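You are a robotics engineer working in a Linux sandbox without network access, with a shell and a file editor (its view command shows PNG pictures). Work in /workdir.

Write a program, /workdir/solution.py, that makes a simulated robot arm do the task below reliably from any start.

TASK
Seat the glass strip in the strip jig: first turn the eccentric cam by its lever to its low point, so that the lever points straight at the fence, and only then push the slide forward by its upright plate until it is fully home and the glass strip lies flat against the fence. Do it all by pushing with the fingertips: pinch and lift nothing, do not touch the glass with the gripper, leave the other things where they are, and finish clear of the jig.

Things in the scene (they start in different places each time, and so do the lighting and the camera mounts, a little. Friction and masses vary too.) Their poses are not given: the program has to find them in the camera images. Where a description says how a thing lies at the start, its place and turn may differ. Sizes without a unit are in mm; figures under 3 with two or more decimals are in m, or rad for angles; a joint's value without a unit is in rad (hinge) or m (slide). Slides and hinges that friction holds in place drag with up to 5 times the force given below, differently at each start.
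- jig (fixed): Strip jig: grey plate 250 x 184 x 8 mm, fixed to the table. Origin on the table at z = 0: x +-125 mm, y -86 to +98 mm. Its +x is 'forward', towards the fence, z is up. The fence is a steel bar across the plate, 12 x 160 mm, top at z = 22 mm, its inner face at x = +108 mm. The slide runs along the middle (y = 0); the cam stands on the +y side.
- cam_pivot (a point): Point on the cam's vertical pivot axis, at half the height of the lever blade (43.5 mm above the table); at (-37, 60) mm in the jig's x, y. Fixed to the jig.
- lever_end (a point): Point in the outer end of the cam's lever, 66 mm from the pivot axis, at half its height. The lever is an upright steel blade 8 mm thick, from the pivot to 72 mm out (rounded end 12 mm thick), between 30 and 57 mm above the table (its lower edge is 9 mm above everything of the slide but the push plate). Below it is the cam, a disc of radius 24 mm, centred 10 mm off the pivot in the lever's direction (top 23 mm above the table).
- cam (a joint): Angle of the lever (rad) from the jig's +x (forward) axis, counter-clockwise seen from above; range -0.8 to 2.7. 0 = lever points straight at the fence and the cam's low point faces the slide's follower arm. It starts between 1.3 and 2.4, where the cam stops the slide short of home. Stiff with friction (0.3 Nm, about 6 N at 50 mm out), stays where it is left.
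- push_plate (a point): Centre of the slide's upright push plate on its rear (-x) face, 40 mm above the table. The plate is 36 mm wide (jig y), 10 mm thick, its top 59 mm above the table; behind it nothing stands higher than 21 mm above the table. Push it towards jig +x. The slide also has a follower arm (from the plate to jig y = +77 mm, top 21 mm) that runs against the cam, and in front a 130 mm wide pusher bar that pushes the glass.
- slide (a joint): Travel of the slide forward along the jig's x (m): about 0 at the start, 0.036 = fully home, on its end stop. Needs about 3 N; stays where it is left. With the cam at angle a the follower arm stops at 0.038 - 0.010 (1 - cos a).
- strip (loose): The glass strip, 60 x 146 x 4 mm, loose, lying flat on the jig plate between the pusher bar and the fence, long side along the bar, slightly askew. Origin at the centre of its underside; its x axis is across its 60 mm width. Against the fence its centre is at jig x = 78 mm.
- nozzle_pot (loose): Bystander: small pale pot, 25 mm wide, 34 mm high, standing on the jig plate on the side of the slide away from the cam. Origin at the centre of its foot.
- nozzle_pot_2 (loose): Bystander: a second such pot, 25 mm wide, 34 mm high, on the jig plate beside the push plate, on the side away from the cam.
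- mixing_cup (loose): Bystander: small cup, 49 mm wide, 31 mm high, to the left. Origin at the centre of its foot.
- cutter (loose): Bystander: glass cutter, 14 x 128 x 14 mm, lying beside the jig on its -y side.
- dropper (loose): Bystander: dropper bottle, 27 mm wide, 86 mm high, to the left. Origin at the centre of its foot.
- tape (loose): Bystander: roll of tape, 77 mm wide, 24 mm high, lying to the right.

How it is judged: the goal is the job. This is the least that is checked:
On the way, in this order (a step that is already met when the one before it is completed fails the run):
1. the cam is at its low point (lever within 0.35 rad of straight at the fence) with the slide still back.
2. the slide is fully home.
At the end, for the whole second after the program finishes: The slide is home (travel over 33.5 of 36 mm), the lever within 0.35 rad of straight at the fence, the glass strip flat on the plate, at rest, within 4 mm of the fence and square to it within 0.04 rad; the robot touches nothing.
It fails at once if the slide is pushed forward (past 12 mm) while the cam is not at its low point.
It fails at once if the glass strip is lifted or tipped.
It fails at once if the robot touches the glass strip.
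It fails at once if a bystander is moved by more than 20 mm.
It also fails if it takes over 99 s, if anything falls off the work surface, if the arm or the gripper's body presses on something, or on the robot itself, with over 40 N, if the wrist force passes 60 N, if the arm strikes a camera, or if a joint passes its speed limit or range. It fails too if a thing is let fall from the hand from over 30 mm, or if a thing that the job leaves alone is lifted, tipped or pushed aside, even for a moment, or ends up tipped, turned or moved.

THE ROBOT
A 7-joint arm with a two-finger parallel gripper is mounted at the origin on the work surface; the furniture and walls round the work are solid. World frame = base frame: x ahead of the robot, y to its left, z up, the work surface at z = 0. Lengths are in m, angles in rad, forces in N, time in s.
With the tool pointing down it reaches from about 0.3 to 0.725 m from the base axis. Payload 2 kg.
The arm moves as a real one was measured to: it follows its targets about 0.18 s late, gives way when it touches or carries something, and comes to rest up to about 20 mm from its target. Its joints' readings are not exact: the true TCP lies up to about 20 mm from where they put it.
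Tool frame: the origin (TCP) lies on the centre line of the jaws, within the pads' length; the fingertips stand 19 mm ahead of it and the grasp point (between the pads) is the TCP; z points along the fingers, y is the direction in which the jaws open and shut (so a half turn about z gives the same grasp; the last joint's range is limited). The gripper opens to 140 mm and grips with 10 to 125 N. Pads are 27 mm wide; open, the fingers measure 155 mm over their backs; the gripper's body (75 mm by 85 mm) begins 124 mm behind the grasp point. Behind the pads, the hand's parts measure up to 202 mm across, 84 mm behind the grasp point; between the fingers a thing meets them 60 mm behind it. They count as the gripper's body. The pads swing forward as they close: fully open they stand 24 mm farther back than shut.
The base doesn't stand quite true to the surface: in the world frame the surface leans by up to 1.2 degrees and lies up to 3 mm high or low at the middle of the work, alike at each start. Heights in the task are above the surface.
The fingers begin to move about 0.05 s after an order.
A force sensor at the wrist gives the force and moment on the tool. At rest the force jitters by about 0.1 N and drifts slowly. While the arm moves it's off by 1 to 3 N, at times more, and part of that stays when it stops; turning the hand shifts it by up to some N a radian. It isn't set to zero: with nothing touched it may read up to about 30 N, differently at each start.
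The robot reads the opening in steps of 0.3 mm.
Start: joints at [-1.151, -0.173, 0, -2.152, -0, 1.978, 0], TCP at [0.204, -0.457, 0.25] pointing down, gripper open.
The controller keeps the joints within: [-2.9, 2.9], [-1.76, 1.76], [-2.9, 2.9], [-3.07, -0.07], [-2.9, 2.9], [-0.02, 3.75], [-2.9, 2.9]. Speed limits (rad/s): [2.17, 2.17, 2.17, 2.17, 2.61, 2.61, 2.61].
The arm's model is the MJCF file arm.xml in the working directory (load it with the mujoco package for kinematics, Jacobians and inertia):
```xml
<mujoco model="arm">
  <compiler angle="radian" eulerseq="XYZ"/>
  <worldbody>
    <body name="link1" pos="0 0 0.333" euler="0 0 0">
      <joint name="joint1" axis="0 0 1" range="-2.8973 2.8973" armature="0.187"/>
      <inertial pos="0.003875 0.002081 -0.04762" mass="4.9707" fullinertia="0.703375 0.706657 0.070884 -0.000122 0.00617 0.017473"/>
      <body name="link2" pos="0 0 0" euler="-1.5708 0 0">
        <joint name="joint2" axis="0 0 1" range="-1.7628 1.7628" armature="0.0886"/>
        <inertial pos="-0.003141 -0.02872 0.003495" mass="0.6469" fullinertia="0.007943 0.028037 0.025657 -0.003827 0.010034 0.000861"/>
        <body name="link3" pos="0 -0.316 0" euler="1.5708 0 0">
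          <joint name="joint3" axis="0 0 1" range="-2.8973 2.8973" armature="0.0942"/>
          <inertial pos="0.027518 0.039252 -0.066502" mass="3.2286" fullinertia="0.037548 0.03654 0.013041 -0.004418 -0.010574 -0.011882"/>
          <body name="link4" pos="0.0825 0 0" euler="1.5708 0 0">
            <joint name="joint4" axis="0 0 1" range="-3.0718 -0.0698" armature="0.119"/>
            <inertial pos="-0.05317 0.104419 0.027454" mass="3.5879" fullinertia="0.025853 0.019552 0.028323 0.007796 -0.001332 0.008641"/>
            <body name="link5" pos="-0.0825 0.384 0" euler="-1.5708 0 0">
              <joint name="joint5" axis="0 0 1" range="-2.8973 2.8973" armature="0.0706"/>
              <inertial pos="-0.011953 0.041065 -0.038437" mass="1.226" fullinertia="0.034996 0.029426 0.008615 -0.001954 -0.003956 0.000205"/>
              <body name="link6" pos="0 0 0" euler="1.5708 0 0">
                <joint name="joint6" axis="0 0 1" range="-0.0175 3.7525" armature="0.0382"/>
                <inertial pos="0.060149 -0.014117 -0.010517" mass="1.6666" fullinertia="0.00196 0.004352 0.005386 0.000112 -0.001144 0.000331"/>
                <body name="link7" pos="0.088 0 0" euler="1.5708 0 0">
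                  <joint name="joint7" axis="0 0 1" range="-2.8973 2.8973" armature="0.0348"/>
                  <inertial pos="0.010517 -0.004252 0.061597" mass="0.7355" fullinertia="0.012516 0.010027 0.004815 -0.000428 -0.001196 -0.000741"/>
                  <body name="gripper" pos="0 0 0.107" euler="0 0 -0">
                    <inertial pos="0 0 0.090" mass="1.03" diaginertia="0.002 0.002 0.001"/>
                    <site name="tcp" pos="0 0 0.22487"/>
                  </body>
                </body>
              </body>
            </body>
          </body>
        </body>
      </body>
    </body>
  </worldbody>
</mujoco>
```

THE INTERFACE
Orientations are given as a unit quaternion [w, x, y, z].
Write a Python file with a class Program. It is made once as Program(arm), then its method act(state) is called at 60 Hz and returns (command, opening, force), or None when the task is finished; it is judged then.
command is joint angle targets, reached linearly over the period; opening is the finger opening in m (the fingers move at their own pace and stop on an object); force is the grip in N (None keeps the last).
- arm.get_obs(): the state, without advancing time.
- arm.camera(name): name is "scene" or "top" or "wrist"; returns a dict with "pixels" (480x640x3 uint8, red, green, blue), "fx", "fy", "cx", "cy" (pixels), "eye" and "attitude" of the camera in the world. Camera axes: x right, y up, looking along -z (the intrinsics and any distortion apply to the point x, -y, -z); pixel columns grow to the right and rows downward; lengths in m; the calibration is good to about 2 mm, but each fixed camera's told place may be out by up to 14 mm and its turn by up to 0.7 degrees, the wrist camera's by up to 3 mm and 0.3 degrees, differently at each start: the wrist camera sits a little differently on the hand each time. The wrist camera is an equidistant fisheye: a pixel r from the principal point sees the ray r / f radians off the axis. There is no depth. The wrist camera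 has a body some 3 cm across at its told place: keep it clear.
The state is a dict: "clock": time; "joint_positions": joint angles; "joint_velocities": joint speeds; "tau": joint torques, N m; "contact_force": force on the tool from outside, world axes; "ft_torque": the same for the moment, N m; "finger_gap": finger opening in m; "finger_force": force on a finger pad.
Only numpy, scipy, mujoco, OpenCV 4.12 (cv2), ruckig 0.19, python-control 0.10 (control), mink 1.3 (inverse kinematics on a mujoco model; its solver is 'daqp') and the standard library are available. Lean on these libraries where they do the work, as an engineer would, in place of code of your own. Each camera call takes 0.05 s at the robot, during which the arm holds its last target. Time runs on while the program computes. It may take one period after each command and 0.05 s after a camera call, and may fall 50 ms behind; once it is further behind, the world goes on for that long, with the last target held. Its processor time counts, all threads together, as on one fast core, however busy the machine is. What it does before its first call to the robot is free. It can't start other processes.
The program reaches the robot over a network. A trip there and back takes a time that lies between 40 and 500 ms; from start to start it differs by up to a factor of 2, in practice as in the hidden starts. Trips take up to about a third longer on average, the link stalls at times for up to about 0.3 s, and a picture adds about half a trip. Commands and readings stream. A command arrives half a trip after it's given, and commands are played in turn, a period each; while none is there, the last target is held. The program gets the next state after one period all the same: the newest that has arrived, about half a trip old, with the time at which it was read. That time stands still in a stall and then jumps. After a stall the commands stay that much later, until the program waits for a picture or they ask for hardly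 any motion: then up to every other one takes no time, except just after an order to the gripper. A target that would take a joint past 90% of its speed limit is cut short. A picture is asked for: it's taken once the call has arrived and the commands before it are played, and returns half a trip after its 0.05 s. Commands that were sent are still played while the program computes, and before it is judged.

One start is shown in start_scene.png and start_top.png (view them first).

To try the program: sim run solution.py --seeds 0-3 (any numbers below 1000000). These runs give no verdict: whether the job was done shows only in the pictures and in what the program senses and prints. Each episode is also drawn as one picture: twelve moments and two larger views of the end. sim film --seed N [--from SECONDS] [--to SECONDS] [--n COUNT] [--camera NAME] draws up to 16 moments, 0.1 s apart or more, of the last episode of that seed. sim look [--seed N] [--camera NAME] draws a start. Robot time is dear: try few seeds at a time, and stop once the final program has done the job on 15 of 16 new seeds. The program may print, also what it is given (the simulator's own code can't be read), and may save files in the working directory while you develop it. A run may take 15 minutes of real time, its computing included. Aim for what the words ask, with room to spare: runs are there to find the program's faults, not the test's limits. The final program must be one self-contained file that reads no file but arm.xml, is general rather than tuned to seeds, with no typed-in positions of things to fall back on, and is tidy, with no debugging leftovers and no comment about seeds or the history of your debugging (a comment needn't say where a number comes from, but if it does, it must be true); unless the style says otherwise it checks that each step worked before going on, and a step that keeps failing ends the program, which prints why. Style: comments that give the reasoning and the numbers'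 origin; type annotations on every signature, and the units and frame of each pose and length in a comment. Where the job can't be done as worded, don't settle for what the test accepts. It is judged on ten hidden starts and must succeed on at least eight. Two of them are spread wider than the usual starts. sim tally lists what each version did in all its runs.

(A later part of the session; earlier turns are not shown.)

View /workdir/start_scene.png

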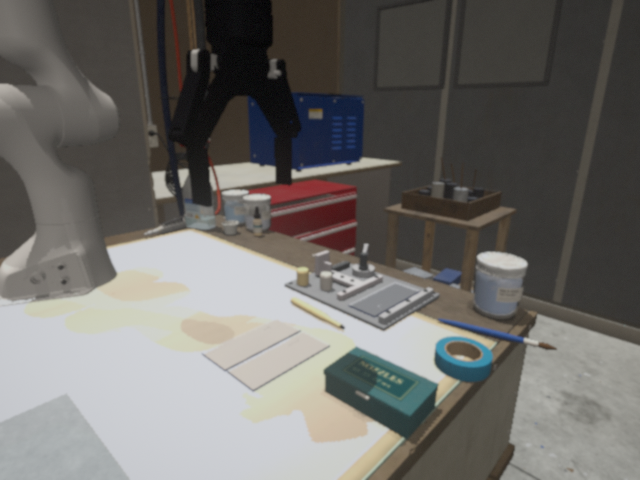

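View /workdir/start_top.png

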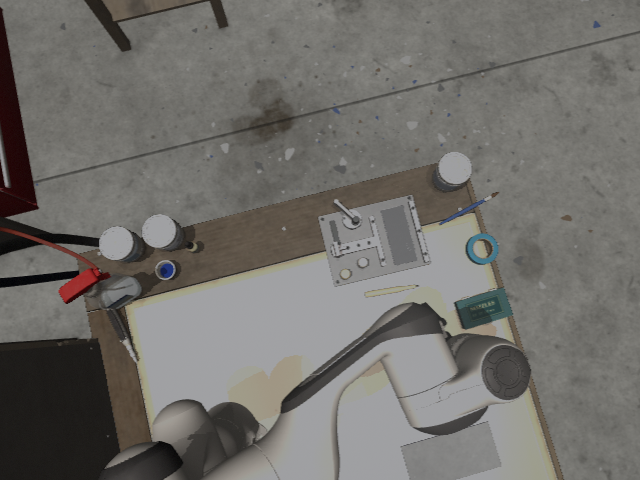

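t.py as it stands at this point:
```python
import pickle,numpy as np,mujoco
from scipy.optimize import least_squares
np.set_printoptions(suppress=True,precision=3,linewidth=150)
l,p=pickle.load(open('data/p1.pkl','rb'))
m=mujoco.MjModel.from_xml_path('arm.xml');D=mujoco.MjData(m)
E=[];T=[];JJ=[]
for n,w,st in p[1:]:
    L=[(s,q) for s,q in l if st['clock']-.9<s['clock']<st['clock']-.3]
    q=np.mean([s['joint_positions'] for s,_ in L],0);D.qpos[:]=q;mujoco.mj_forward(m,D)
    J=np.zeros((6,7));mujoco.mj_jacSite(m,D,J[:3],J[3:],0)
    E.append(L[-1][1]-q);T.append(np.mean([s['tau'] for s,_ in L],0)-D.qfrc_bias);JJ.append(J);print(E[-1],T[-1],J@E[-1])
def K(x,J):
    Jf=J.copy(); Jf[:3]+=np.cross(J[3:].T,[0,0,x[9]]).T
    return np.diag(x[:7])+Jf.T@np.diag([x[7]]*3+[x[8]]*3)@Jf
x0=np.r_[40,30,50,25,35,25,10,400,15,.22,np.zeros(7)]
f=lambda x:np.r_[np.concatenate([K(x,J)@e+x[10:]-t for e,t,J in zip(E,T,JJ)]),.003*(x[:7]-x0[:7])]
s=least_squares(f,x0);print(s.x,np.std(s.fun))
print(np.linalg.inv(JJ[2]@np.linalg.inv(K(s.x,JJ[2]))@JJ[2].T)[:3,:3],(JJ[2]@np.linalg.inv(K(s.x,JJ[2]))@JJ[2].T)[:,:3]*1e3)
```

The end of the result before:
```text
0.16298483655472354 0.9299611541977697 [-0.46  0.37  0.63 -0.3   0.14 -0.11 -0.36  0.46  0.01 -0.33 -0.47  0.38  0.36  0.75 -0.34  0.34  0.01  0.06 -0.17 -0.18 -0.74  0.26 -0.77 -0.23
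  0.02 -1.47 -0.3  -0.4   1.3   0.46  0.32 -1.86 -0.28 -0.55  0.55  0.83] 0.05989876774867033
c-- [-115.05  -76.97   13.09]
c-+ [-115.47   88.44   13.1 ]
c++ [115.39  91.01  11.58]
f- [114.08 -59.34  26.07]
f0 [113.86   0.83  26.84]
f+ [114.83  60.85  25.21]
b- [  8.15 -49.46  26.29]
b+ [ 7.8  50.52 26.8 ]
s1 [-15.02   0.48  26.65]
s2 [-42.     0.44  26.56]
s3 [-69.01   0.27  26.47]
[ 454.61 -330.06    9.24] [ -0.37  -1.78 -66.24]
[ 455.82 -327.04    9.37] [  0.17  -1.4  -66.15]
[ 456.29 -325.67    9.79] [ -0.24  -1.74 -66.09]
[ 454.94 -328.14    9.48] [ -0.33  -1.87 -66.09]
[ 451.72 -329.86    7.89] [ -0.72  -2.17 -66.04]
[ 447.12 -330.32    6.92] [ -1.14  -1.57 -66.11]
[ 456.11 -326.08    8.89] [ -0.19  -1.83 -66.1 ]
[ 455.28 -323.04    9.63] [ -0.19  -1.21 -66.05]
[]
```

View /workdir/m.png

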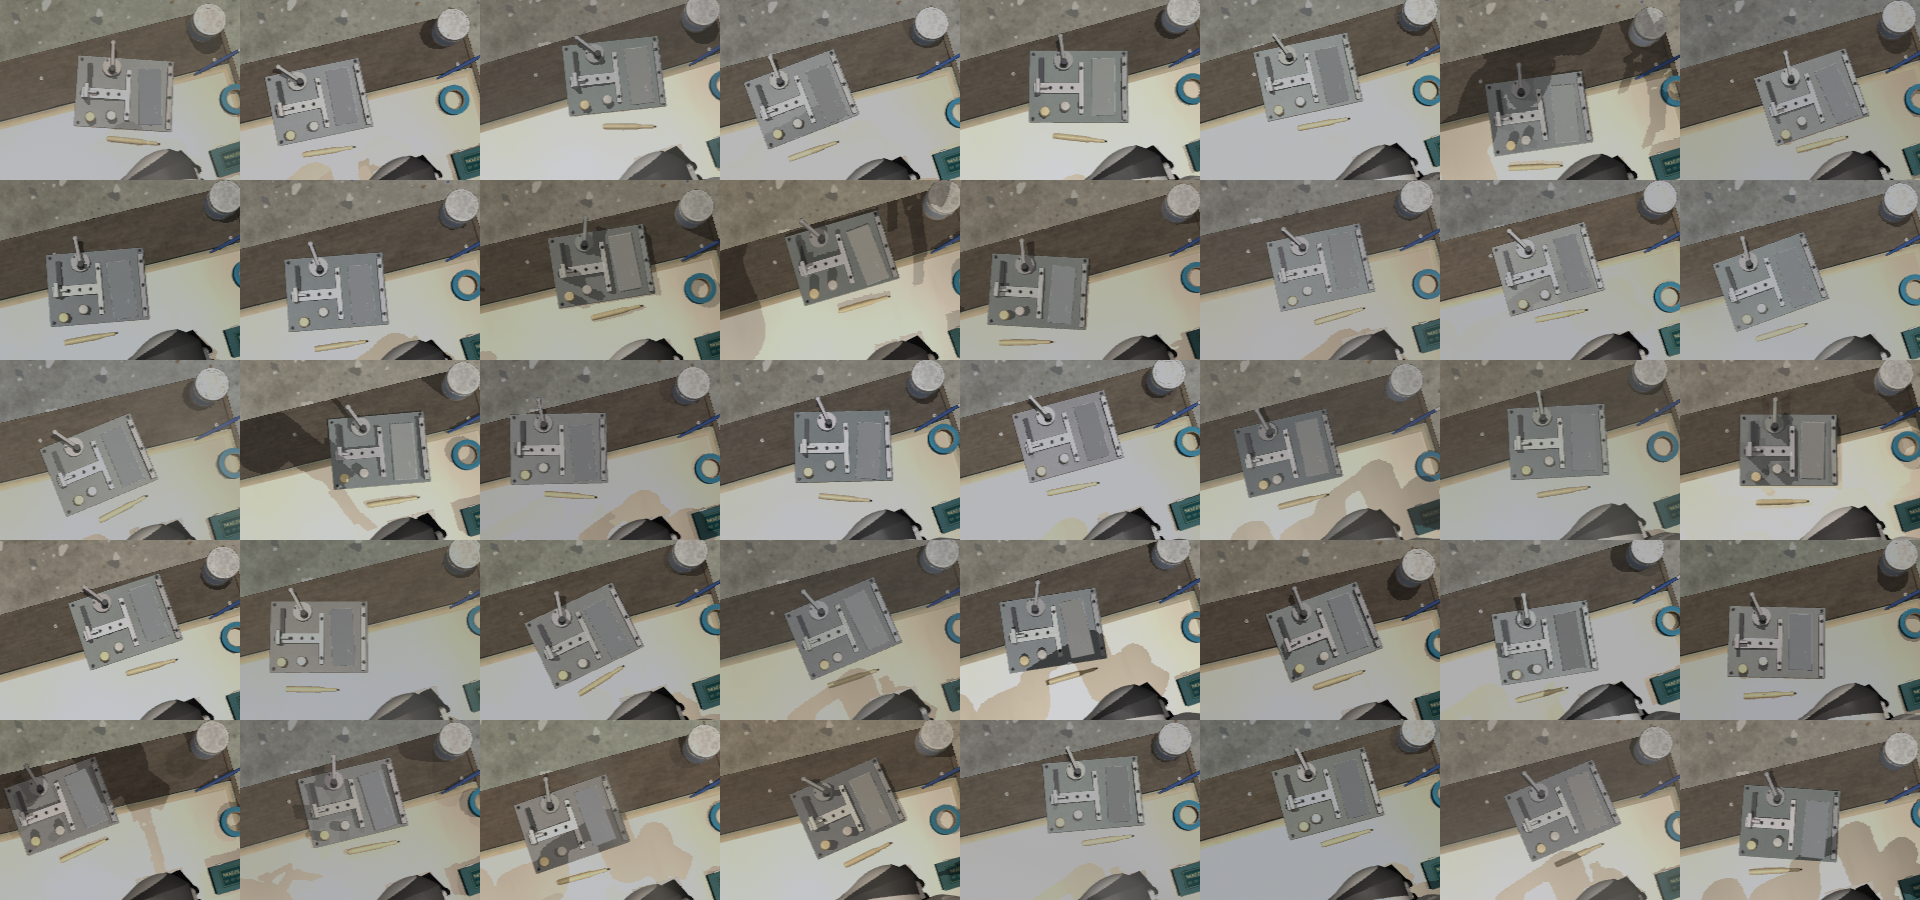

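```bash
cd /workdir; cat > solution.py <<'E'
"""Seat the glass strip: turn the cam to its low point, then push the slide home.

The top camera finds the jig roughly. The wrist camera then measures the jig, the lever and the
slide relative to the hand, which cancels the errors of the joint readings and the table's lean.
Both pushes are made with the back of the shut fingers, and each is checked in a new picture.

Units: m, rad, N, s. Frames:
  world  the base frame as the joint readings have it
  jig    origin on the table under the plate, +x towards the fence, +y towards the cam, z up
A "hand pose" is (x, y, z, yaw): the fingertip's position and the heading of the tool's x axis,
with the tool pointing down.
"""
from __future__ import annotations

from dataclasses import dataclass
from pathlib import Path
from typing import Any, Generator, Protocol

import cv2
import mink
import mujoco
import numpy as np
import ruckig
from scipy.ndimage import map_coordinates, maximum_filter, uniform_filter1d
from scipy.optimize import least_squares
from scipy.spatial.transform import Rotation

Array = np.ndarray
Steps = Generator[None, None, None]  # a routine that yields once per control period

# ---- The jig (jig frame, m), from the task's description ---------------------------------------
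PIVOT = np.array([-0.037, 0.060])
LEVER_TOP = 0.057
BLADE_HALF = 0.004
KNOB_AT, KNOB_RADIUS = 0.066, 0.006  # the lever's rounded end: distance from the pivot, radius
LEVER_RANGE = (-0.8, 2.7)  # rad
SLIDE_HOME = 0.036

# ---- The jig (jig frame, m), surveyed in wrist pictures scaled by the plate's given size -------
# Sockets of the screw heads: three corners of the plate, then the fence.
FIXED_SCREWS = np.array([[-0.115, -0.077, 0.013], [-0.1155, 0.0885, 0.013], [0.1155, 0.091, 0.012],
                         [0.114, -0.0595, 0.026], [0.114, 0.0005, 0.0265], [0.1145, 0.0605, 0.0255]])
# Those on the slide at travel 0: pusher bar, then stem.
SLIDE_SCREWS = np.array([[0.006, -0.0495, 0.0265], [0.006, 0.0505, 0.0265], [-0.017, 0.0005, 0.0265],
                         [-0.044, 0.0005, 0.0265], [-0.071, 0.0005, 0.0265]])
PUSH_PLATE_X = -0.107  # rear face at travel 0
# Outlines (x0, x1, y0, y1) seen from above: plate, fence, pusher bar, stem, follower arm.
OUTLINES = [(-0.125, 0.125, -0.086, 0.098), (0.108, 0.120, -0.080, 0.080), (0.002, 0.014, -0.065, 0.065),
            (-0.095, 0.002, -0.013, 0.013), (-0.100, -0.086, 0.013, 0.077)]

# ---- The arm ----------------------------------------------------------------------------------
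PERIOD = 1 / 60
SERVO_LAG = 0.18  # given
TIP_AHEAD = 0.019  # fingertip beyond the TCP, given
FINGER_HALF = 0.0073  # half the thickness of the shut fingertips, measured in the wrist picture
GRIP = 30.0  # only keeps the empty fingers shut
# The servo acts as a spring per joint plus a Cartesian spring at the flange. Rounded from a fit of
# joint torque against following error; together they give way by about 3 mm/N at the fingertip.
JOINT_STIFFNESS = np.diag([40.0, 30.0, 50.0, 25.0, 35.0, 25.0, 10.0])  # Nm/rad
FLANGE_STIFFNESS = np.diag([400.0, 400.0, 400.0, 15.0, 15.0, 15.0])  # N/m, Nm/rad

# ---- The plan (heights are the fingertip's above the table) -------------------------------------
# Hand pose in the jig frame that puts the wrist camera nearly above the pivot, where the lever's
# sides are out of sight, with the whole jig in the part of the picture the fingers leave free.
OVERVIEW = np.array([-0.015, 0.130, 0.165, np.pi / 2])
HOVER_Z = 0.095  # 35 mm over the jig's tallest parts; the arm may rest 20 mm off its target
PUSH_Z = 0.037  # 14 mm over the cam's disc, and 20 mm below the tops of lever and push plate
STAND_OFF = 0.016  # gap between finger and part on the way down and up
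LEVER_TOLERANCE = 0.12  # rad; a third of what the job allows
SLIDE_TOLERANCE = 0.0015  # of the 2.5 mm that the job allows
ATTEMPTS = 3


class Failure(Exception):
    """A step cannot be completed; the message says why."""


def wrap(angle: float) -> float:
    """The same angle within +-pi."""
    return (angle + np.pi) % (2 * np.pi) - np.pi


@dataclass(frozen=True)
class Frame:
    """Pose of a frame in the world: its rotation, and its origin in m."""

    rotation: Rotation
    origin: Array

    def to_world(self, points: Array) -> Array:
        return points @ self.rotation.as_matrix().T + self.origin

    def to_local(self, points: Array) -> Array:
        return (points - self.origin) @ self.rotation.as_matrix()

    def hand_to_world(self, hand: Array) -> Array:
        """A hand pose in this frame as one in the world, its yaw within joint 7's half turn."""
        tip = self.to_world(hand[:3])
        ahead = self.rotation.apply([np.cos(hand[3]), np.sin(hand[3]), 0.0])
        bearing = np.arctan2(tip[1], tip[0])
        return np.append(tip, bearing + wrap(np.arctan2(ahead[1], ahead[0]) - bearing))


# ================================================================================================
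# Seeing
# ================================================================================================
class View:
    """A picture with its camera model."""

    def __init__(self, shot: dict[str, Any], fisheye: bool) -> None:
        # In the logarithm an edge is as strong in shadow as in light. The 12 grey levels added
        # keep the noise of the black gripper down.
        self.colour = np.log(np.asarray(shot["pixels"], np.float32) + 12)
        self.grey = self.colour.mean(axis=2)
        self.focal = np.array([shot["fx"], shot["fy"]])  # pixels
        self.centre = np.array([shot["cx"], shot["cy"]])  # pixels
        self.fisheye = fisheye
        # Turned half about x, so that x is right, y down and z along the line of sight.
        attitude = Rotation.from_quat(shot["attitude"], scalar_first=True)
        self.camera = Frame(attitude * Rotation.from_euler("x", np.pi), np.asarray(shot["eye"]))

    def project(self, points: Array) -> Array:
        """Pixels (column, row) of world points (..., 3)."""
        local = self.camera.to_local(points)
        across, depth = local[..., :2], local[..., 2:]
        if not self.fisheye:
            return self.centre + self.focal * across / depth
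        radius = np.linalg.norm(across, axis=-1, keepdims=True) + 1e-12
        return self.centre + self.focal * across / radius * np.arctan2(radius, depth)

    def sample(self, points: Array) -> Array:
        """Log colour (..., 3) at world points (..., 3)."""
        rows_columns = np.moveaxis(self.project(points), -1, 0)[::-1]
        return np.stack([map_coordinates(self.colour[..., c], rows_columns, order=1, mode="nearest")
                         for c in range(3)], axis=-1)


def outline_template(yaw: float, cell: float, half: int) -> Array:
    """The jig's edges turned by yaw, on a grid of cell m, as doubled edge directions."""
    template = np.zeros((2 * half + 1, 2 * half + 1, 2), np.float32)
    for x0, x1, y0, y1 in OUTLINES:
        xs, ys = np.arange(x0, x1, cell / 2), np.arange(y0, y1, cell / 2)
        for edge, normal in ((x0 + 1j * ys, 0), (x1 + 1j * ys, 0),
                             (xs + 1j * y0, np.pi / 2), (xs + 1j * y1, np.pi / 2)):
            at = np.round(edge * np.exp(1j * yaw) / cell + half * (1 + 1j))
            doubled = 2 * (yaw + normal)
            np.add.at(template, (at.imag.astype(int), at.real.astype(int)), (np.cos(doubled), np.sin(doubled)))
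    return template


def find_jig(view: View) -> Frame:
    """The jig's rough pose from the top picture, searched over the arm's reach and every yaw.

    Edge directions are doubled, which makes the match blind to which side is the brighter: the
    plate is paler than the wood, darker than the light table, and either in shadow.
    """
    cell, half = 0.003, 54  # m per cell (about a pixel); cells from the jig's origin to its corner
    xs, ys = np.arange(-0.1, 0.9, cell), np.arange(-0.9, 0.9, cell)
    grid = np.stack([*np.meshgrid(xs, ys), np.full((len(ys), len(xs)), 0.015)], axis=-1)
    plan = cv2.remap(view.grey, view.project(grid).astype(np.float32), None, cv2.INTER_LINEAR,
                     borderMode=cv2.BORDER_REPLICATE)
    gx, gy = cv2.Sobel(plan, -1, 1, 0) / 8, cv2.Sobel(plan, -1, 0, 1) / 8
    weight = 1 / (gx**2 + gy**2 + 0.03**2)  # all edges of over some 3% a cell count alike
    edges = cv2.GaussianBlur(np.dstack([(gx**2 - gy**2) * weight, 2 * gx * gy * weight]), (0, 0), 0.7)
    matches = []
    for yaw in np.radians(np.arange(-180, 180, 4)):
        scores = cv2.matchTemplate(edges, outline_template(yaw, cell, half), cv2.TM_CCORR)
        _, score, _, (column, row) = cv2.minMaxLoc(scores)
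        matches.append((score, yaw, xs[column + half], ys[row + half]))
    _, yaw, x, y = max(matches)
    return Frame(Rotation.from_euler("z", yaw), np.array([x, y, 0.0]))


def screws_at(travel: float) -> Array:
    """All screw sockets (jig frame, m) for a slide travel in m."""
    return np.vstack([FIXED_SCREWS, SLIDE_SCREWS + [travel, 0.0, 0.0]])


def dark_spots(view: View, near: Array) -> Array:
    """Pixels of the 50 clearest screw-sized dark spots within 70 pixels of the given ones."""
    smooth = cv2.GaussianBlur(view.grey, (0, 0), 1.8)  # a socket is some 4 pixels wide
    xx, yy, xy = (cv2.Sobel(smooth, -1, *order) / 4 for order in ((2, 0), (0, 2), (1, 1)))
    # The smaller curvature is large in a pit, and about zero along an edge or a shadow's rim.
    pit = (xx + yy) / 2 - np.hypot((xx - yy) / 2, xy)
    peaks = (pit == maximum_filter(pit, 7)) & (pit > 0.003)
    rows, columns = np.add(np.nonzero(peaks[3:-3, 3:-3]), 3)
    close = np.linalg.norm(np.c_[columns, rows][:, None] - near, axis=2).min(axis=1) < 70
    keep = np.flatnonzero(close)[np.argsort(-pit[rows, columns][close])[:50]]
    r, c = rows[keep], columns[keep]
    # A parabola through each peak and its neighbours places it between pixels.
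    left, right, above, below, peak = pit[r, c - 1], pit[r, c + 1], pit[r - 1, c], pit[r + 1, c], pit[r, c]
    return np.c_[c + (left - right) / (2 * (left + right - 2 * peak) - 1e-12),
                 r + (above - below) / (2 * (above + below - 2 * peak) - 1e-12)]


def align_pattern(expected: Array, spots: Array) -> tuple[float, Array]:
    """Shift, turn and scale the expected pixels onto the spots; returns a score and those pixels.

    Every pair of screws is tried on every pair of spots. The limits (12% of scale, 0.15 rad,
    70 pixels) cover the top camera's and the joint readings' errors together.
    """
    model, seen = expected @ [1, 1j], spots @ [1, 1j]
    first, second = np.nonzero(np.triu(np.abs(model[:, None] - model) > 80))
    factor = (seen[None, :] - seen[:, None]) / (model[second] - model[first])[:, None, None]
    near = np.abs(seen - model[first][:, None]) < 70
    pair, spot, other = np.nonzero((np.abs(np.abs(factor) - 1) < 0.12) & (np.abs(np.angle(factor)) < 0.15)
                                   & near[:, :, None])
    if len(pair) == 0:
        return 0.0, expected
    placed = seen[spot, None] + factor[pair, spot, other][:, None] * (model - model[first[pair], None])
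    scores = np.exp(-(np.abs(placed[:, :, None] - seen).min(axis=2) / 4) ** 2).sum(axis=1)
    best = placed[scores.argmax()]
    return scores.max(), np.c_[best.real, best.imag]


def fit_jig(view: View, guess: Frame) -> tuple[Frame, float] | None:
    """The jig's pose and the slide's travel (m) from the screws in a wrist picture, if they fit."""
    def posed(x: Array) -> Frame:
        return Frame(Rotation.from_rotvec(x[:3]) * guess.rotation, guess.origin + x[3:6])

    def residuals(x: Array, screws: Array, pixels: Array) -> Array:
        misses = view.project(posed(x).to_world(screws_at(x[6])[screws])) - pixels
        # The screws lie nearly in a plane, so the tilt is held lightly (0.03 rad a pixel) to the guess.
        return np.append(misses.ravel(), x[:2] / 0.03)

    travels = np.linspace(0, SLIDE_HOME, 7)
    patterns = [view.project(guess.to_world(screws_at(travel))) for travel in travels]
    spots = dark_spots(view, np.vstack(patterns))
    if len(spots) < 7:
        return None
    scores, placements = zip(*(align_pattern(pattern, spots) for pattern in patterns))
    x = np.append(np.zeros(6), travels[np.argmax(scores)])
    expected = placements[np.argmax(scores)]
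    for gate in (6.0, 3.0, 1.5):  # pixels
        distance = np.linalg.norm(expected[:, None] - spots, axis=2)
        screws = np.flatnonzero(distance.min(axis=1) < gate)
        if len(screws) < 7:  # of 11, so at least one on the slide and two off it
            return None
        x = least_squares(residuals, x, args=(screws, spots[distance.argmin(axis=1)[screws]]),
                          loss="soft_l1", f_scale=0.5, x_scale=0.01).x
        expected = view.project(posed(x).to_world(screws_at(x[6])))
    return posed(x), float(x[6])


def lever_angle(view: View, jig: Frame) -> float | None:
    """The lever's angle (rad, jig frame): where the outline of its top best matches edges."""
    angles = np.arange(LEVER_RANGE[0], LEVER_RANGE[1], 0.01)

    def colour(points: Array) -> Array:
        """Log colour, for each angle, at points of the lever's top given as along + i * across."""
        at = PIVOT @ [1, 1j] + np.exp(1j * angles)[:, None] * points
        return view.sample(jig.to_world(np.stack([at.real, at.imag, np.full(at.shape, LEVER_TOP)], axis=-1)))

    def edge(points: Array, outward: Array | complex) -> Array:
        """Mean strength (0 to 1) of an edge; smoothing along it first cancels the floor's grain."""
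        step = colour(points + 0.0012 * outward) - colour(points - 0.0012 * outward)
        strength = np.linalg.norm(uniform_filter1d(step, 5, axis=1), axis=2)
        return (strength / (strength + 0.15)).mean(axis=1)

    along = np.arange(0.014, 0.060, 0.0015)  # from the hub to the rounded end
    rim = np.exp(1j * np.linspace(-2.0, 2.0, 17))
    left, right = edge(along + 1j * BLADE_HALF, 1j), edge(along - 1j * BLADE_HALF, -1j)
    # Both sides must show, and the middle must be plain: a shadow's rim is a single edge.
    scores = (2 * np.sqrt(left * right) + edge(KNOB_AT + KNOB_RADIUS * rim, rim) - edge(along + 0j, 1j)) / 3
    best = angles[scores.argmax()]
    rival = scores[np.abs(angles - best) > 0.3].max()
    return float(best) if scores.max() > 1.25 * rival else None


# ================================================================================================
# The two strokes
# ================================================================================================
class Stroke(Protocol):
    """A path for the fingertip. Its progress s (m) is negative on the way and 0 at the goal."""

    force_limit: float  # N
    ends_on_stop: bool

    def hand(self, s: float) -> Array:
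        """Hand pose (jig frame) at progress s."""

    def direction(self, s: float) -> Array:
        """Unit vector (jig frame) of the push at progress s."""

    def progress(self, tip: Array) -> float:
        """Progress (m) of a fingertip position (jig frame, m)."""

    def speed(self, s: float) -> float:
        """Speed (m/s) at progress s."""


class LeverStroke:
    """An arc about the pivot, the hand turning along so that the finger's back stays on the lever."""

    RADIUS = 0.060  # the 27 mm pad then spans the rounded end, where the leverage is greatest
    OFFSET = KNOB_RADIUS + FINGER_HALF  # from the lever's middle plane to the fingers'
    LEAD = 0.08  # rad of extra yaw, which keeps the pad's inner corner off the blade
    force_limit = 42.0  # the stiffest cam takes 1.5 Nm / 66 mm = 23 N; the wrist may bear 60 N
    ends_on_stop = False

    def __init__(self, angle: float) -> None:
        self.side = np.sign(angle)  # +1: the finger is on the counter-clockwise side of the lever
        self.start = -abs(angle) * self.RADIUS

    def angle(self, s: float) -> float:
        return -self.side * s / self.RADIUS

    def hand(self, s: float) -> Array:
        tip = np.exp(1j * self.angle(s)) * (self.RADIUS + 1j * self.side * self.OFFSET)
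        return np.array([PIVOT[0] + tip.real, PIVOT[1] + tip.imag, PUSH_Z, self.angle(s) - self.side * self.LEAD])

    def direction(self, s: float) -> Array:
        return self.side * np.array([np.sin(self.angle(s)), -np.cos(self.angle(s)), 0.0])

    def progress(self, tip: Array) -> float:
        x, y = tip[:2] - PIVOT
        middle = np.mean(LEVER_RANGE)
        angle = middle + wrap(np.arctan2(y, x) - self.side * np.arcsin(self.OFFSET / np.hypot(x, y)) - middle)
        return -self.side * angle * self.RADIUS

    def speed(self, s: float) -> float:
        # No stop marks the goal, so creep up to it: at 4 mm/s a second's delay costs 0.07 rad.
        return float(np.clip(-0.9 * s, 0.004, 0.028))


class SlideStroke:
    """A straight push along the jig's middle line, to the slide's end stop."""

    force_limit = 35.0  # the stiffest slide takes 15 N
    ends_on_stop = True

    def __init__(self, travel: float) -> None:
        self.start = travel - SLIDE_HOME

    def hand(self, s: float) -> Array:
        return np.array([PUSH_PLATE_X + SLIDE_HOME + s - FINGER_HALF, 0.0, PUSH_Z, np.pi / 2])

    def direction(self, s: float) -> Array:
        return np.array([1.0, 0.0, 0.0])

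    def progress(self, tip: Array) -> float:
        return tip[0] - self.hand(0.0)[0]

    def speed(self, s: float) -> float:
        return 0.018  # slow enough for the glass to square up without coasting


# ================================================================================================
# Moving
# ================================================================================================
class ArmModel:
    """Kinematics and servo stiffness of the arm."""

    def __init__(self, joints: Array) -> None:
        beside = Path(__file__).with_name("arm.xml")
        self.model = mujoco.MjModel.from_xml_path(str(beside) if beside.exists() else "arm.xml")
        self.measured = mink.Configuration(self.model, joints)
        self.planned = mink.Configuration(self.model, joints)
        self.reach = mink.FrameTask("tcp", "site", position_cost=1.0, orientation_cost=0.5)
        # The spare degree of freedom keeps joint 3 at zero, the elbow upright.
        self.elbow = mink.PostureTask(self.model, cost=[0, 0, 0.05, 0, 0, 0, 0])
        self.elbow.set_target(np.zeros(7))
        self.limits = [mink.ConfigurationLimit(self.model)]

    def hand_at(self, joints: Array) -> Array:
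        """Hand pose (world) for joint angles."""
        self.measured.update(joints)
        tcp = self.measured.data.site("tcp")
        axes = tcp.xmat.reshape(3, 3)
        return np.append(tcp.xpos + TIP_AHEAD * axes[:, 2], np.arctan2(axes[1, 0], axes[0, 0]))

    def joints_for(self, hand: Array) -> Array:
        """Joint angles for a hand pose (world) close to the last one asked for."""
        down = mink.SO3.from_z_radians(hand[3]) @ mink.SO3.from_x_radians(np.pi)
        self.reach.set_target(mink.SE3.from_rotation_and_translation(down, hand[:3] + [0, 0, TIP_AHEAD]))
        for _ in range(2):
            step = mink.solve_ik(self.planned, [self.reach, self.elbow], 1.0, "daqp", 1e-3, limits=self.limits)
            self.planned.integrate_inplace(step, 1.0)
        return self.planned.q

    def give(self, force: Array) -> tuple[Array, Array]:
        """How far the joints (rad) and the TCP (world, m) give way to a force (world, N) on the TCP."""
        flange, tcp = np.zeros((6, 7)), np.zeros((3, 7))
        mujoco.mj_jacBody(self.model, self.planned.data, flange[:3], flange[3:], self.model.body("gripper").id)
        mujoco.mj_jacSite(self.model, self.planned.data, tcp, None, self.model.site("tcp").id)
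        joints = np.linalg.solve(JOINT_STIFFNESS + flange.T @ FLANGE_STIFFNESS @ flange, tcp.T @ force)
        return joints, tcp @ joints


class Program:
    """Runs the job as a generator that sets the targets below and yields once per period."""

    def __init__(self, arm: Any) -> None:
        self.arm = arm
        self.state = arm.get_obs()
        joints = np.array(self.state["joint_positions"])
        self.model = ArmModel(joints)
        self.target = self.model.hand_at(joints)  # hand pose (world)
        self.trim = np.zeros(3)  # added to the target to make up for joint friction (world, m)
        self.load = np.zeros(3)  # force that the fingertip is to exert (world, N)
        self.trips: list[float] = []  # measured round trips of the link (s)
        self.jig: Frame
        self.steps = self.run()

    def act(self, state: dict[str, Any]) -> tuple[Array, float, float] | None:
        self.state = state
        try:
            next(self.steps)
        except StopIteration:
            return None
        joints = self.model.joints_for(self.target + np.append(self.trim, 0.0))
        # Leading the target by what the load will bend keeps the hand upright and on its path.
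        return joints + self.model.give(self.load)[0], 0.0, GRIP

    # ---- Senses ---------------------------------------------------------------------------------
    def tip(self) -> Array:
        """Measured fingertip position (world, m)."""
        return self.model.hand_at(np.array(self.state["joint_positions"]))[:3]

    def force(self) -> Array:
        """Wrist force (world, N), with the sensor's unknown offset."""
        return np.array(self.state["contact_force"])

    def lag(self) -> float:
        """Time (s) from giving a command to reading its effect."""
        return float(np.median(self.trips)) + SERVO_LAG

    def picture(self, name: str) -> View:
        """Takes a picture, and times the link by it: the call lasts 1.5 trips and 0.05 s."""
        before = self.arm.get_obs()["clock"]
        shot = self.arm.camera(name)
        self.trips.append(np.clip((self.arm.get_obs()["clock"] - before - 0.05) / 1.5, 0.04, 0.67))
        return View(shot, fisheye=name == "wrist")

    # ---- Free motion ----------------------------------------------------------------------------
    def wait(self, seconds: float) -> Steps:
        for _ in range(round(seconds / PERIOD)):
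            yield

    def move(self, hand: Array, speed: float = 0.25) -> Steps:
        """Takes the target in a straight line to a hand pose (world), at up to speed m/s."""
        request, trajectory = ruckig.InputParameter(4), ruckig.Trajectory(4)
        request.current_position, request.target_position = list(self.target), list(hand)
        request.max_velocity = [speed] * 3 + [1.2]  # the yaw's is under half of joint 7's limit
        request.max_acceleration = [0.5] * 3 + [2.5]
        request.max_jerk = [3.0] * 3 + [15.0]
        request.synchronization = ruckig.Synchronization.Phase
        ruckig.Ruckig(4).calculate(request, trajectory)
        for time in np.arange(PERIOD, trajectory.duration + PERIOD, PERIOD):
            self.target = np.array(trajectory.at_time(min(time, trajectory.duration))[0])
            yield

    def correct(self, error: Array) -> None:
        """Integrates a position error (world, m), slowly enough for the lag and at most by 25 mm."""
        self.trim = np.clip(self.trim + error * PERIOD * 0.5 / (self.lag() + 0.1), -0.025, 0.025)

    def settle(self, tolerance: float) -> Generator[None, None, bool]:
        """Trims the target until the fingertip is within tolerance (m) of it; tells if it got there."""
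        yield from self.wait(self.lag() + 0.25)
        for _ in range(round(3.0 / PERIOD)):
            error = self.target[:3] - self.tip()
            if np.linalg.norm(error) < tolerance:
                return True
            self.correct(error)
            yield
        return False

    def rise(self) -> Steps:
        """Goes straight up until the fingertip is clear of the jig."""
        yield from self.move(self.target + [0, 0, max(0.0, HOVER_Z - self.jig.to_local(self.target[:3])[2]), 0])

    # ---- Steps of the job -----------------------------------------------------------------------
    def inspect(self) -> Generator[None, None, tuple[float, float]]:
        """Updates the jig's pose from above it; returns the lever's angle (rad) and the travel (m)."""
        # Should a view fail, the next has the shadows and the background elsewhere (jig frame).
        for shift in ([0, 0, 0, 0], [-0.04, 0, 0.02, 0.4], [0.04, -0.01, 0.02, -0.4], [0, 0, 0.06, 0]):
            yield from self.move(self.jig.hand_to_world(OVERVIEW + shift))
            yield from self.wait(0.5)  # the servo's lag; the picture itself waits for the link
            view = self.picture("wrist")
            fit = fit_jig(view, self.jig)
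            if fit is not None:
                self.jig, travel = fit
                angle = lever_angle(view, self.jig)
                if angle is not None:
                    print(f"{self.state['clock']:5.1f} s: lever {angle:.2f} rad, slide {travel * 1e3:.1f} mm")
                    return angle, travel
        raise Failure("the wrist camera cannot make out the jig and its lever")

    def approach(self, stroke: Stroke, s: float) -> Generator[None, None, bool]:
        """Lowers the fingertip to progress s (m) of a stroke; tells if it arrived untouched."""
        low = stroke.hand(s)
        high = low + [0, 0, HOVER_Z - PUSH_Z, 0]
        yield from self.move(self.jig.hand_to_world(high))
        yield from self.settle(0.006)
        # The joint readings' error changes with the arm's pose, so measure the jig afresh from here.
        # If the fingers hide too many screws, the last pose stands: it is a few mm off.
        fit = fit_jig(self.picture("wrist"), self.jig)
        if fit is not None:
            self.jig = fit[0]
        free = self.force()
        for _ in self.move(self.jig.hand_to_world(low), speed=0.06):
            if np.linalg.norm(self.force() - free) > 8.0:  # moving alone shifts it by up to 3 N
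                return False
            yield
        yield from self.settle(0.004)
        return bool(np.linalg.norm(self.target[:3] - self.tip()) < 0.008)

    def push(self, stroke: Stroke, s: float) -> Steps:
        """Pushes along a stroke from progress s (m), then lets go and backs off.

        A lead point runs along the stroke. The hand's target stays with the fingertip, and the gap
        between the two is applied as the load that a spring of the arm's own stiffness would give.
        So the force builds up until the part yields, whatever its friction, while the direction of
        the push follows the part and not the lead point, which may be 80 mm further round.
        """
        smoothing = 0.3  # s
        free = self.force()
        lead = filtered = moved_to = lead_when_moved = s
        rate = 0.0
        while True:
            tip = self.tip()
            reached = stroke.progress(self.jig.to_local(tip))
            change = (reached - filtered) / smoothing
            filtered += change * PERIOD
            rate += (change - rate) * PERIOD / smoothing
            # Where the fingertip will be when this command takes effect.
            s += (filtered + rate * (self.lag() + 2 * smoothing) - s) * PERIOD / smoothing
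            lead += stroke.speed(s) * PERIOD
            direction = self.jig.rotation.apply(stroke.direction(s))
            self.target = self.jig.hand_to_world(stroke.hand(s))
            self.load = direction * (lead - s) / (direction @ self.model.give(direction)[1])
            # Off the path by under 4 mm is left alone: friction holds the pad on the part, and
            # integrating against that would only store up a jump.
            aside = self.jig.to_world(stroke.hand(reached)[:3]) - tip
            self.correct(aside - np.clip(aside, -0.004, 0.004))
            yield
            if reached > moved_to + 0.002:
                moved_to, lead_when_moved = reached, lead
            if stroke.ends_on_stop:
                # Near the goal, 25 mm more lead (8 N) has moved nothing: that is the stop.
                if reached > -0.008 and lead - lead_when_moved > 0.025 or reached > 0.012:
                    break
            elif reached + rate * self.lag() > 0:
                break
            if max(np.linalg.norm(self.force() - free), np.linalg.norm(self.load) - 8.0) > stroke.force_limit:
                print("the push met too much resistance")
                break
            if np.linalg.norm(aside) > 0.015:
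                print("the fingertip strayed from its path")
                break
        for load in np.linspace(self.load, np.zeros(3), 2 + int(np.linalg.norm(self.load) / (25.0 * PERIOD))):
            self.load = load  # falling by 25 N/s
            yield
        yield from self.move(self.jig.hand_to_world(stroke.hand(min(s, reached) - STAND_OFF)), speed=0.06)

    def perform(self, stroke: LeverStroke | SlideStroke) -> Steps:
        """One attempt at a stroke, from above the jig and back."""
        if (yield from self.approach(stroke, stroke.start - STAND_OFF)):
            yield from self.push(stroke, stroke.start - STAND_OFF)
        else:
            print("the fingertip did not get down beside the part")
        yield from self.rise()

    def job(self) -> Steps:
        yield  # sends the order to shut the fingers
        self.jig = find_jig(self.picture("top"))
        angle, travel = yield from self.inspect()

        for _ in range(ATTEMPTS):
            if abs(angle) > LEVER_TOLERANCE:
                yield from self.perform(LeverStroke(angle))
                angle, travel = yield from self.inspect()
        if abs(angle) > LEVER_TOLERANCE:
            raise Failure(f"the lever stays {angle:.2f} rad from the cam's low point")

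        # At home the pusher bar leaves the glass no room but flat along the fence.
        for _ in range(ATTEMPTS):
            if travel < SLIDE_HOME - SLIDE_TOLERANCE:
                yield from self.perform(SlideStroke(travel))
                angle, travel = yield from self.inspect()
        if travel < SLIDE_HOME - SLIDE_TOLERANCE:
            raise Failure(f"the slide stays {(SLIDE_HOME - travel) * 1e3:.1f} mm short of home")

    def run(self) -> Steps:
        """The job. It ends, done or not, after an inspection, so with the hand well above the jig."""
        try:
            yield from self.job()
            print("done")
        except Failure as failure:
            print(f"stopped: {failure}")
E
cat > tv.py <<'E'
import pickle,cv2,numpy as np,time,solution as S
cv2.setNumThreads(1)
np.set_printoptions(suppress=True,precision=3,linewidth=150)
l,p=pickle.load(open('data/p1.pkl','rb'))
t=time.time();J=S.find_jig(S.View(p[0][1],False));print(time.time()-t,J.origin,J.rotation.as_rotvec())
for n,c,st in p[1:]:
    t=time.time();v=S.View(c,True);f=S.fit_jig(v,J);t1=time.time()
    print(f and (f[0].origin,f[0].rotation.as_euler('xyz'),f[1],S.lever_angle(v,f[0])),t1-t,time.time()-t1)
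out=[]
for s in range(100,140):
    c=dict(p[0][1]);c['pixels']=cv2.imread(f'looks/top_{s}.png')[:,:,::-1];v=S.View(c,False);J=S.find_jig(v)
    im=c['pixels'][:,:,::-1].copy()
    for x0,x1,y0,y1 in S.OUTLINES[:3]:
        cv2.polylines(im,[v.project(J.to_world(np.array([[x0,y0,.015],[x1,y0,.015],[x1,y1,.015],[x0,y1,.015]]))).round().astype(np.int32)],True,(0,0,255))
    out.append(im[150:330,230:470]);print(s,J.origin,J.rotation.as_rotvec()[2].round(2),np.linalg.norm(J.to_world(S.OVERVIEW[:3])[:2]).round(3))
cv2.imwrite('m.png',np.vstack([np.hstack(out[i:i+8]) for i in range(0,40,8)]))
E
python tv.py
```

View /workdir/m.png

```text
1.3185787200927734 [ 0.437 -0.297  0.   ] [ 0.     0.    -1.187]
(array([ 0.455, -0.33 ,  0.01 ]), array([-0.01 , -0.029, -1.154]), 0.0020169557934695674, 1.9800000000000024) 0.06409430503845215 0.0189816951751709
(array([ 0.456, -0.327,  0.011]), array([ 0.001, -0.015, -1.153]), 0.0017263675144507493, 1.9800000000000024) 0.05905890464782715 0.01984548568725586
(array([ 0.456, -0.326,  0.01 ]), array([-0.004, -0.025, -1.152]), 0.0021689234175490645, 1.9800000000000024) 0.06580471992492676 0.02004528045654297
(array([ 0.455, -0.328,  0.01 ]), array([-0.006, -0.026, -1.152]), 0.0019477633759710357, 1.9700000000000022) 0.06556129455566406 0.018960237503051758
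(array([ 0.452, -0.33 ,  0.009]), array([-0.013, -0.03 , -1.152]), 0.001955256770761536, 1.9700000000000022) 0.07315278053283691 0.019809484481811523
(array([ 0.447, -0.33 ,  0.008]), array([-0.02 , -0.028, -1.153]), 0.0020461913067571485, 2.0000000000000027) 0.06358170509338379 0.020283937454223633
(array([ 0.456, -0.326,  0.01 ]), array([-0.006, -0.028, -1.151]), 0.002100612854272857, 0.6200000000000012) 0.06879496574401855 0.02066326141357422
(array([ 0.455, -0.323,  0.01 ]), array([-0.005, -0.016, -1.152]), 0.002176528566960255, 1.9800000000000024) 0.05759000778198242 0.01931619644165039
100 [ 0.419 -0.309  0.   ] -1.68 0.63
101 [ 0.401 -0.195  0.   ] -1.4 0.55
102 [ 0.464 -0.336  0.   ] -1.47 0.667
103 [ 0.407 -0.204  0.   ] -1.26 0.547
104 [ 0.437 -0.294  0.   ] -1.61 0.634
105 [ 0.464 -0.27   0.   ] -1.4 0.634
106 [ 0.371 -0.246  0.   ] -1.47 0.544
107 [ 0.41 -0.33  0.  ] -1.26 0.596
108 [ 0.386 -0.24   0.   ] -1.54 0.561
109 [ 0.374 -0.237  0.   ] -1.54 0.548
110 [ 0.44  -0.303  0.   ] -1.47 0.631
111 [ 0.461 -0.306  0.   ] -1.33 0.639
112 [ 0.377 -0.195  0.   ] -1.61 0.54
113 [ 0.437 -0.303  0.   ] -1.4 0.622
114 [ 0.431 -0.27   0.   ] -1.33 0.597
115 [ 0.401 -0.228  0.   ] -1.26 0.548
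116 [ 0.395 -0.246  0.   ] -1.19 0.542
117 [ 0.428 -0.345  0.   ] -1.54 0.645
118 [ 0.434 -0.195  0.   ] -1.61 0.594
119 [ 0.44  -0.309  0.   ] -1.54 0.639
120 [ 0.464 -0.27   0.   ] -1.33 0.628
121 [ 0.425 -0.219  0.   ] -1.4 0.58
122 [ 0.449 -0.294  0.   ] -1.54 0.64
123 [ 0.431 -0.273  0.   ] -1.61 0.62
124 [ 0.452 -0.315  0.   ] -1.26 0.628
125 [ 0.413 -0.195  0.   ] -1.61 0.574
126 [ 0.419 -0.261  0.   ] -1.12 0.563
127 [ 0.434 -0.309  0.   ] -1.19 0.602
128 [ 0.428 -0.234  0.   ] -1.47 0.592
129 [ 0.425 -0.312  0.   ] -1.26 0.602
130 [ 0.398 -0.261  0.   ] -1.47 0.575
131 [ 0.398 -0.24   0.   ] -1.61 0.576
132 [ 0.443 -0.153  0.   ] -1.26 0.571
133 [ 0.449 -0.282  0.   ] -1.33 0.618
134 [ 0.395 -0.228  0.   ] -1.26 0.543
135 [ 0.434 -0.321  0.   ] -1.19 0.607
136 [ 0.467 -0.333  0.   ] -1.54 0.674
137 [ 0.47  -0.321  0.   ] -1.33 0.653
138 [ 0.428 -0.309  0.   ] -1.19 0.596
139 [ 0.395 -0.273  0.   ] -1.68 0.592
```

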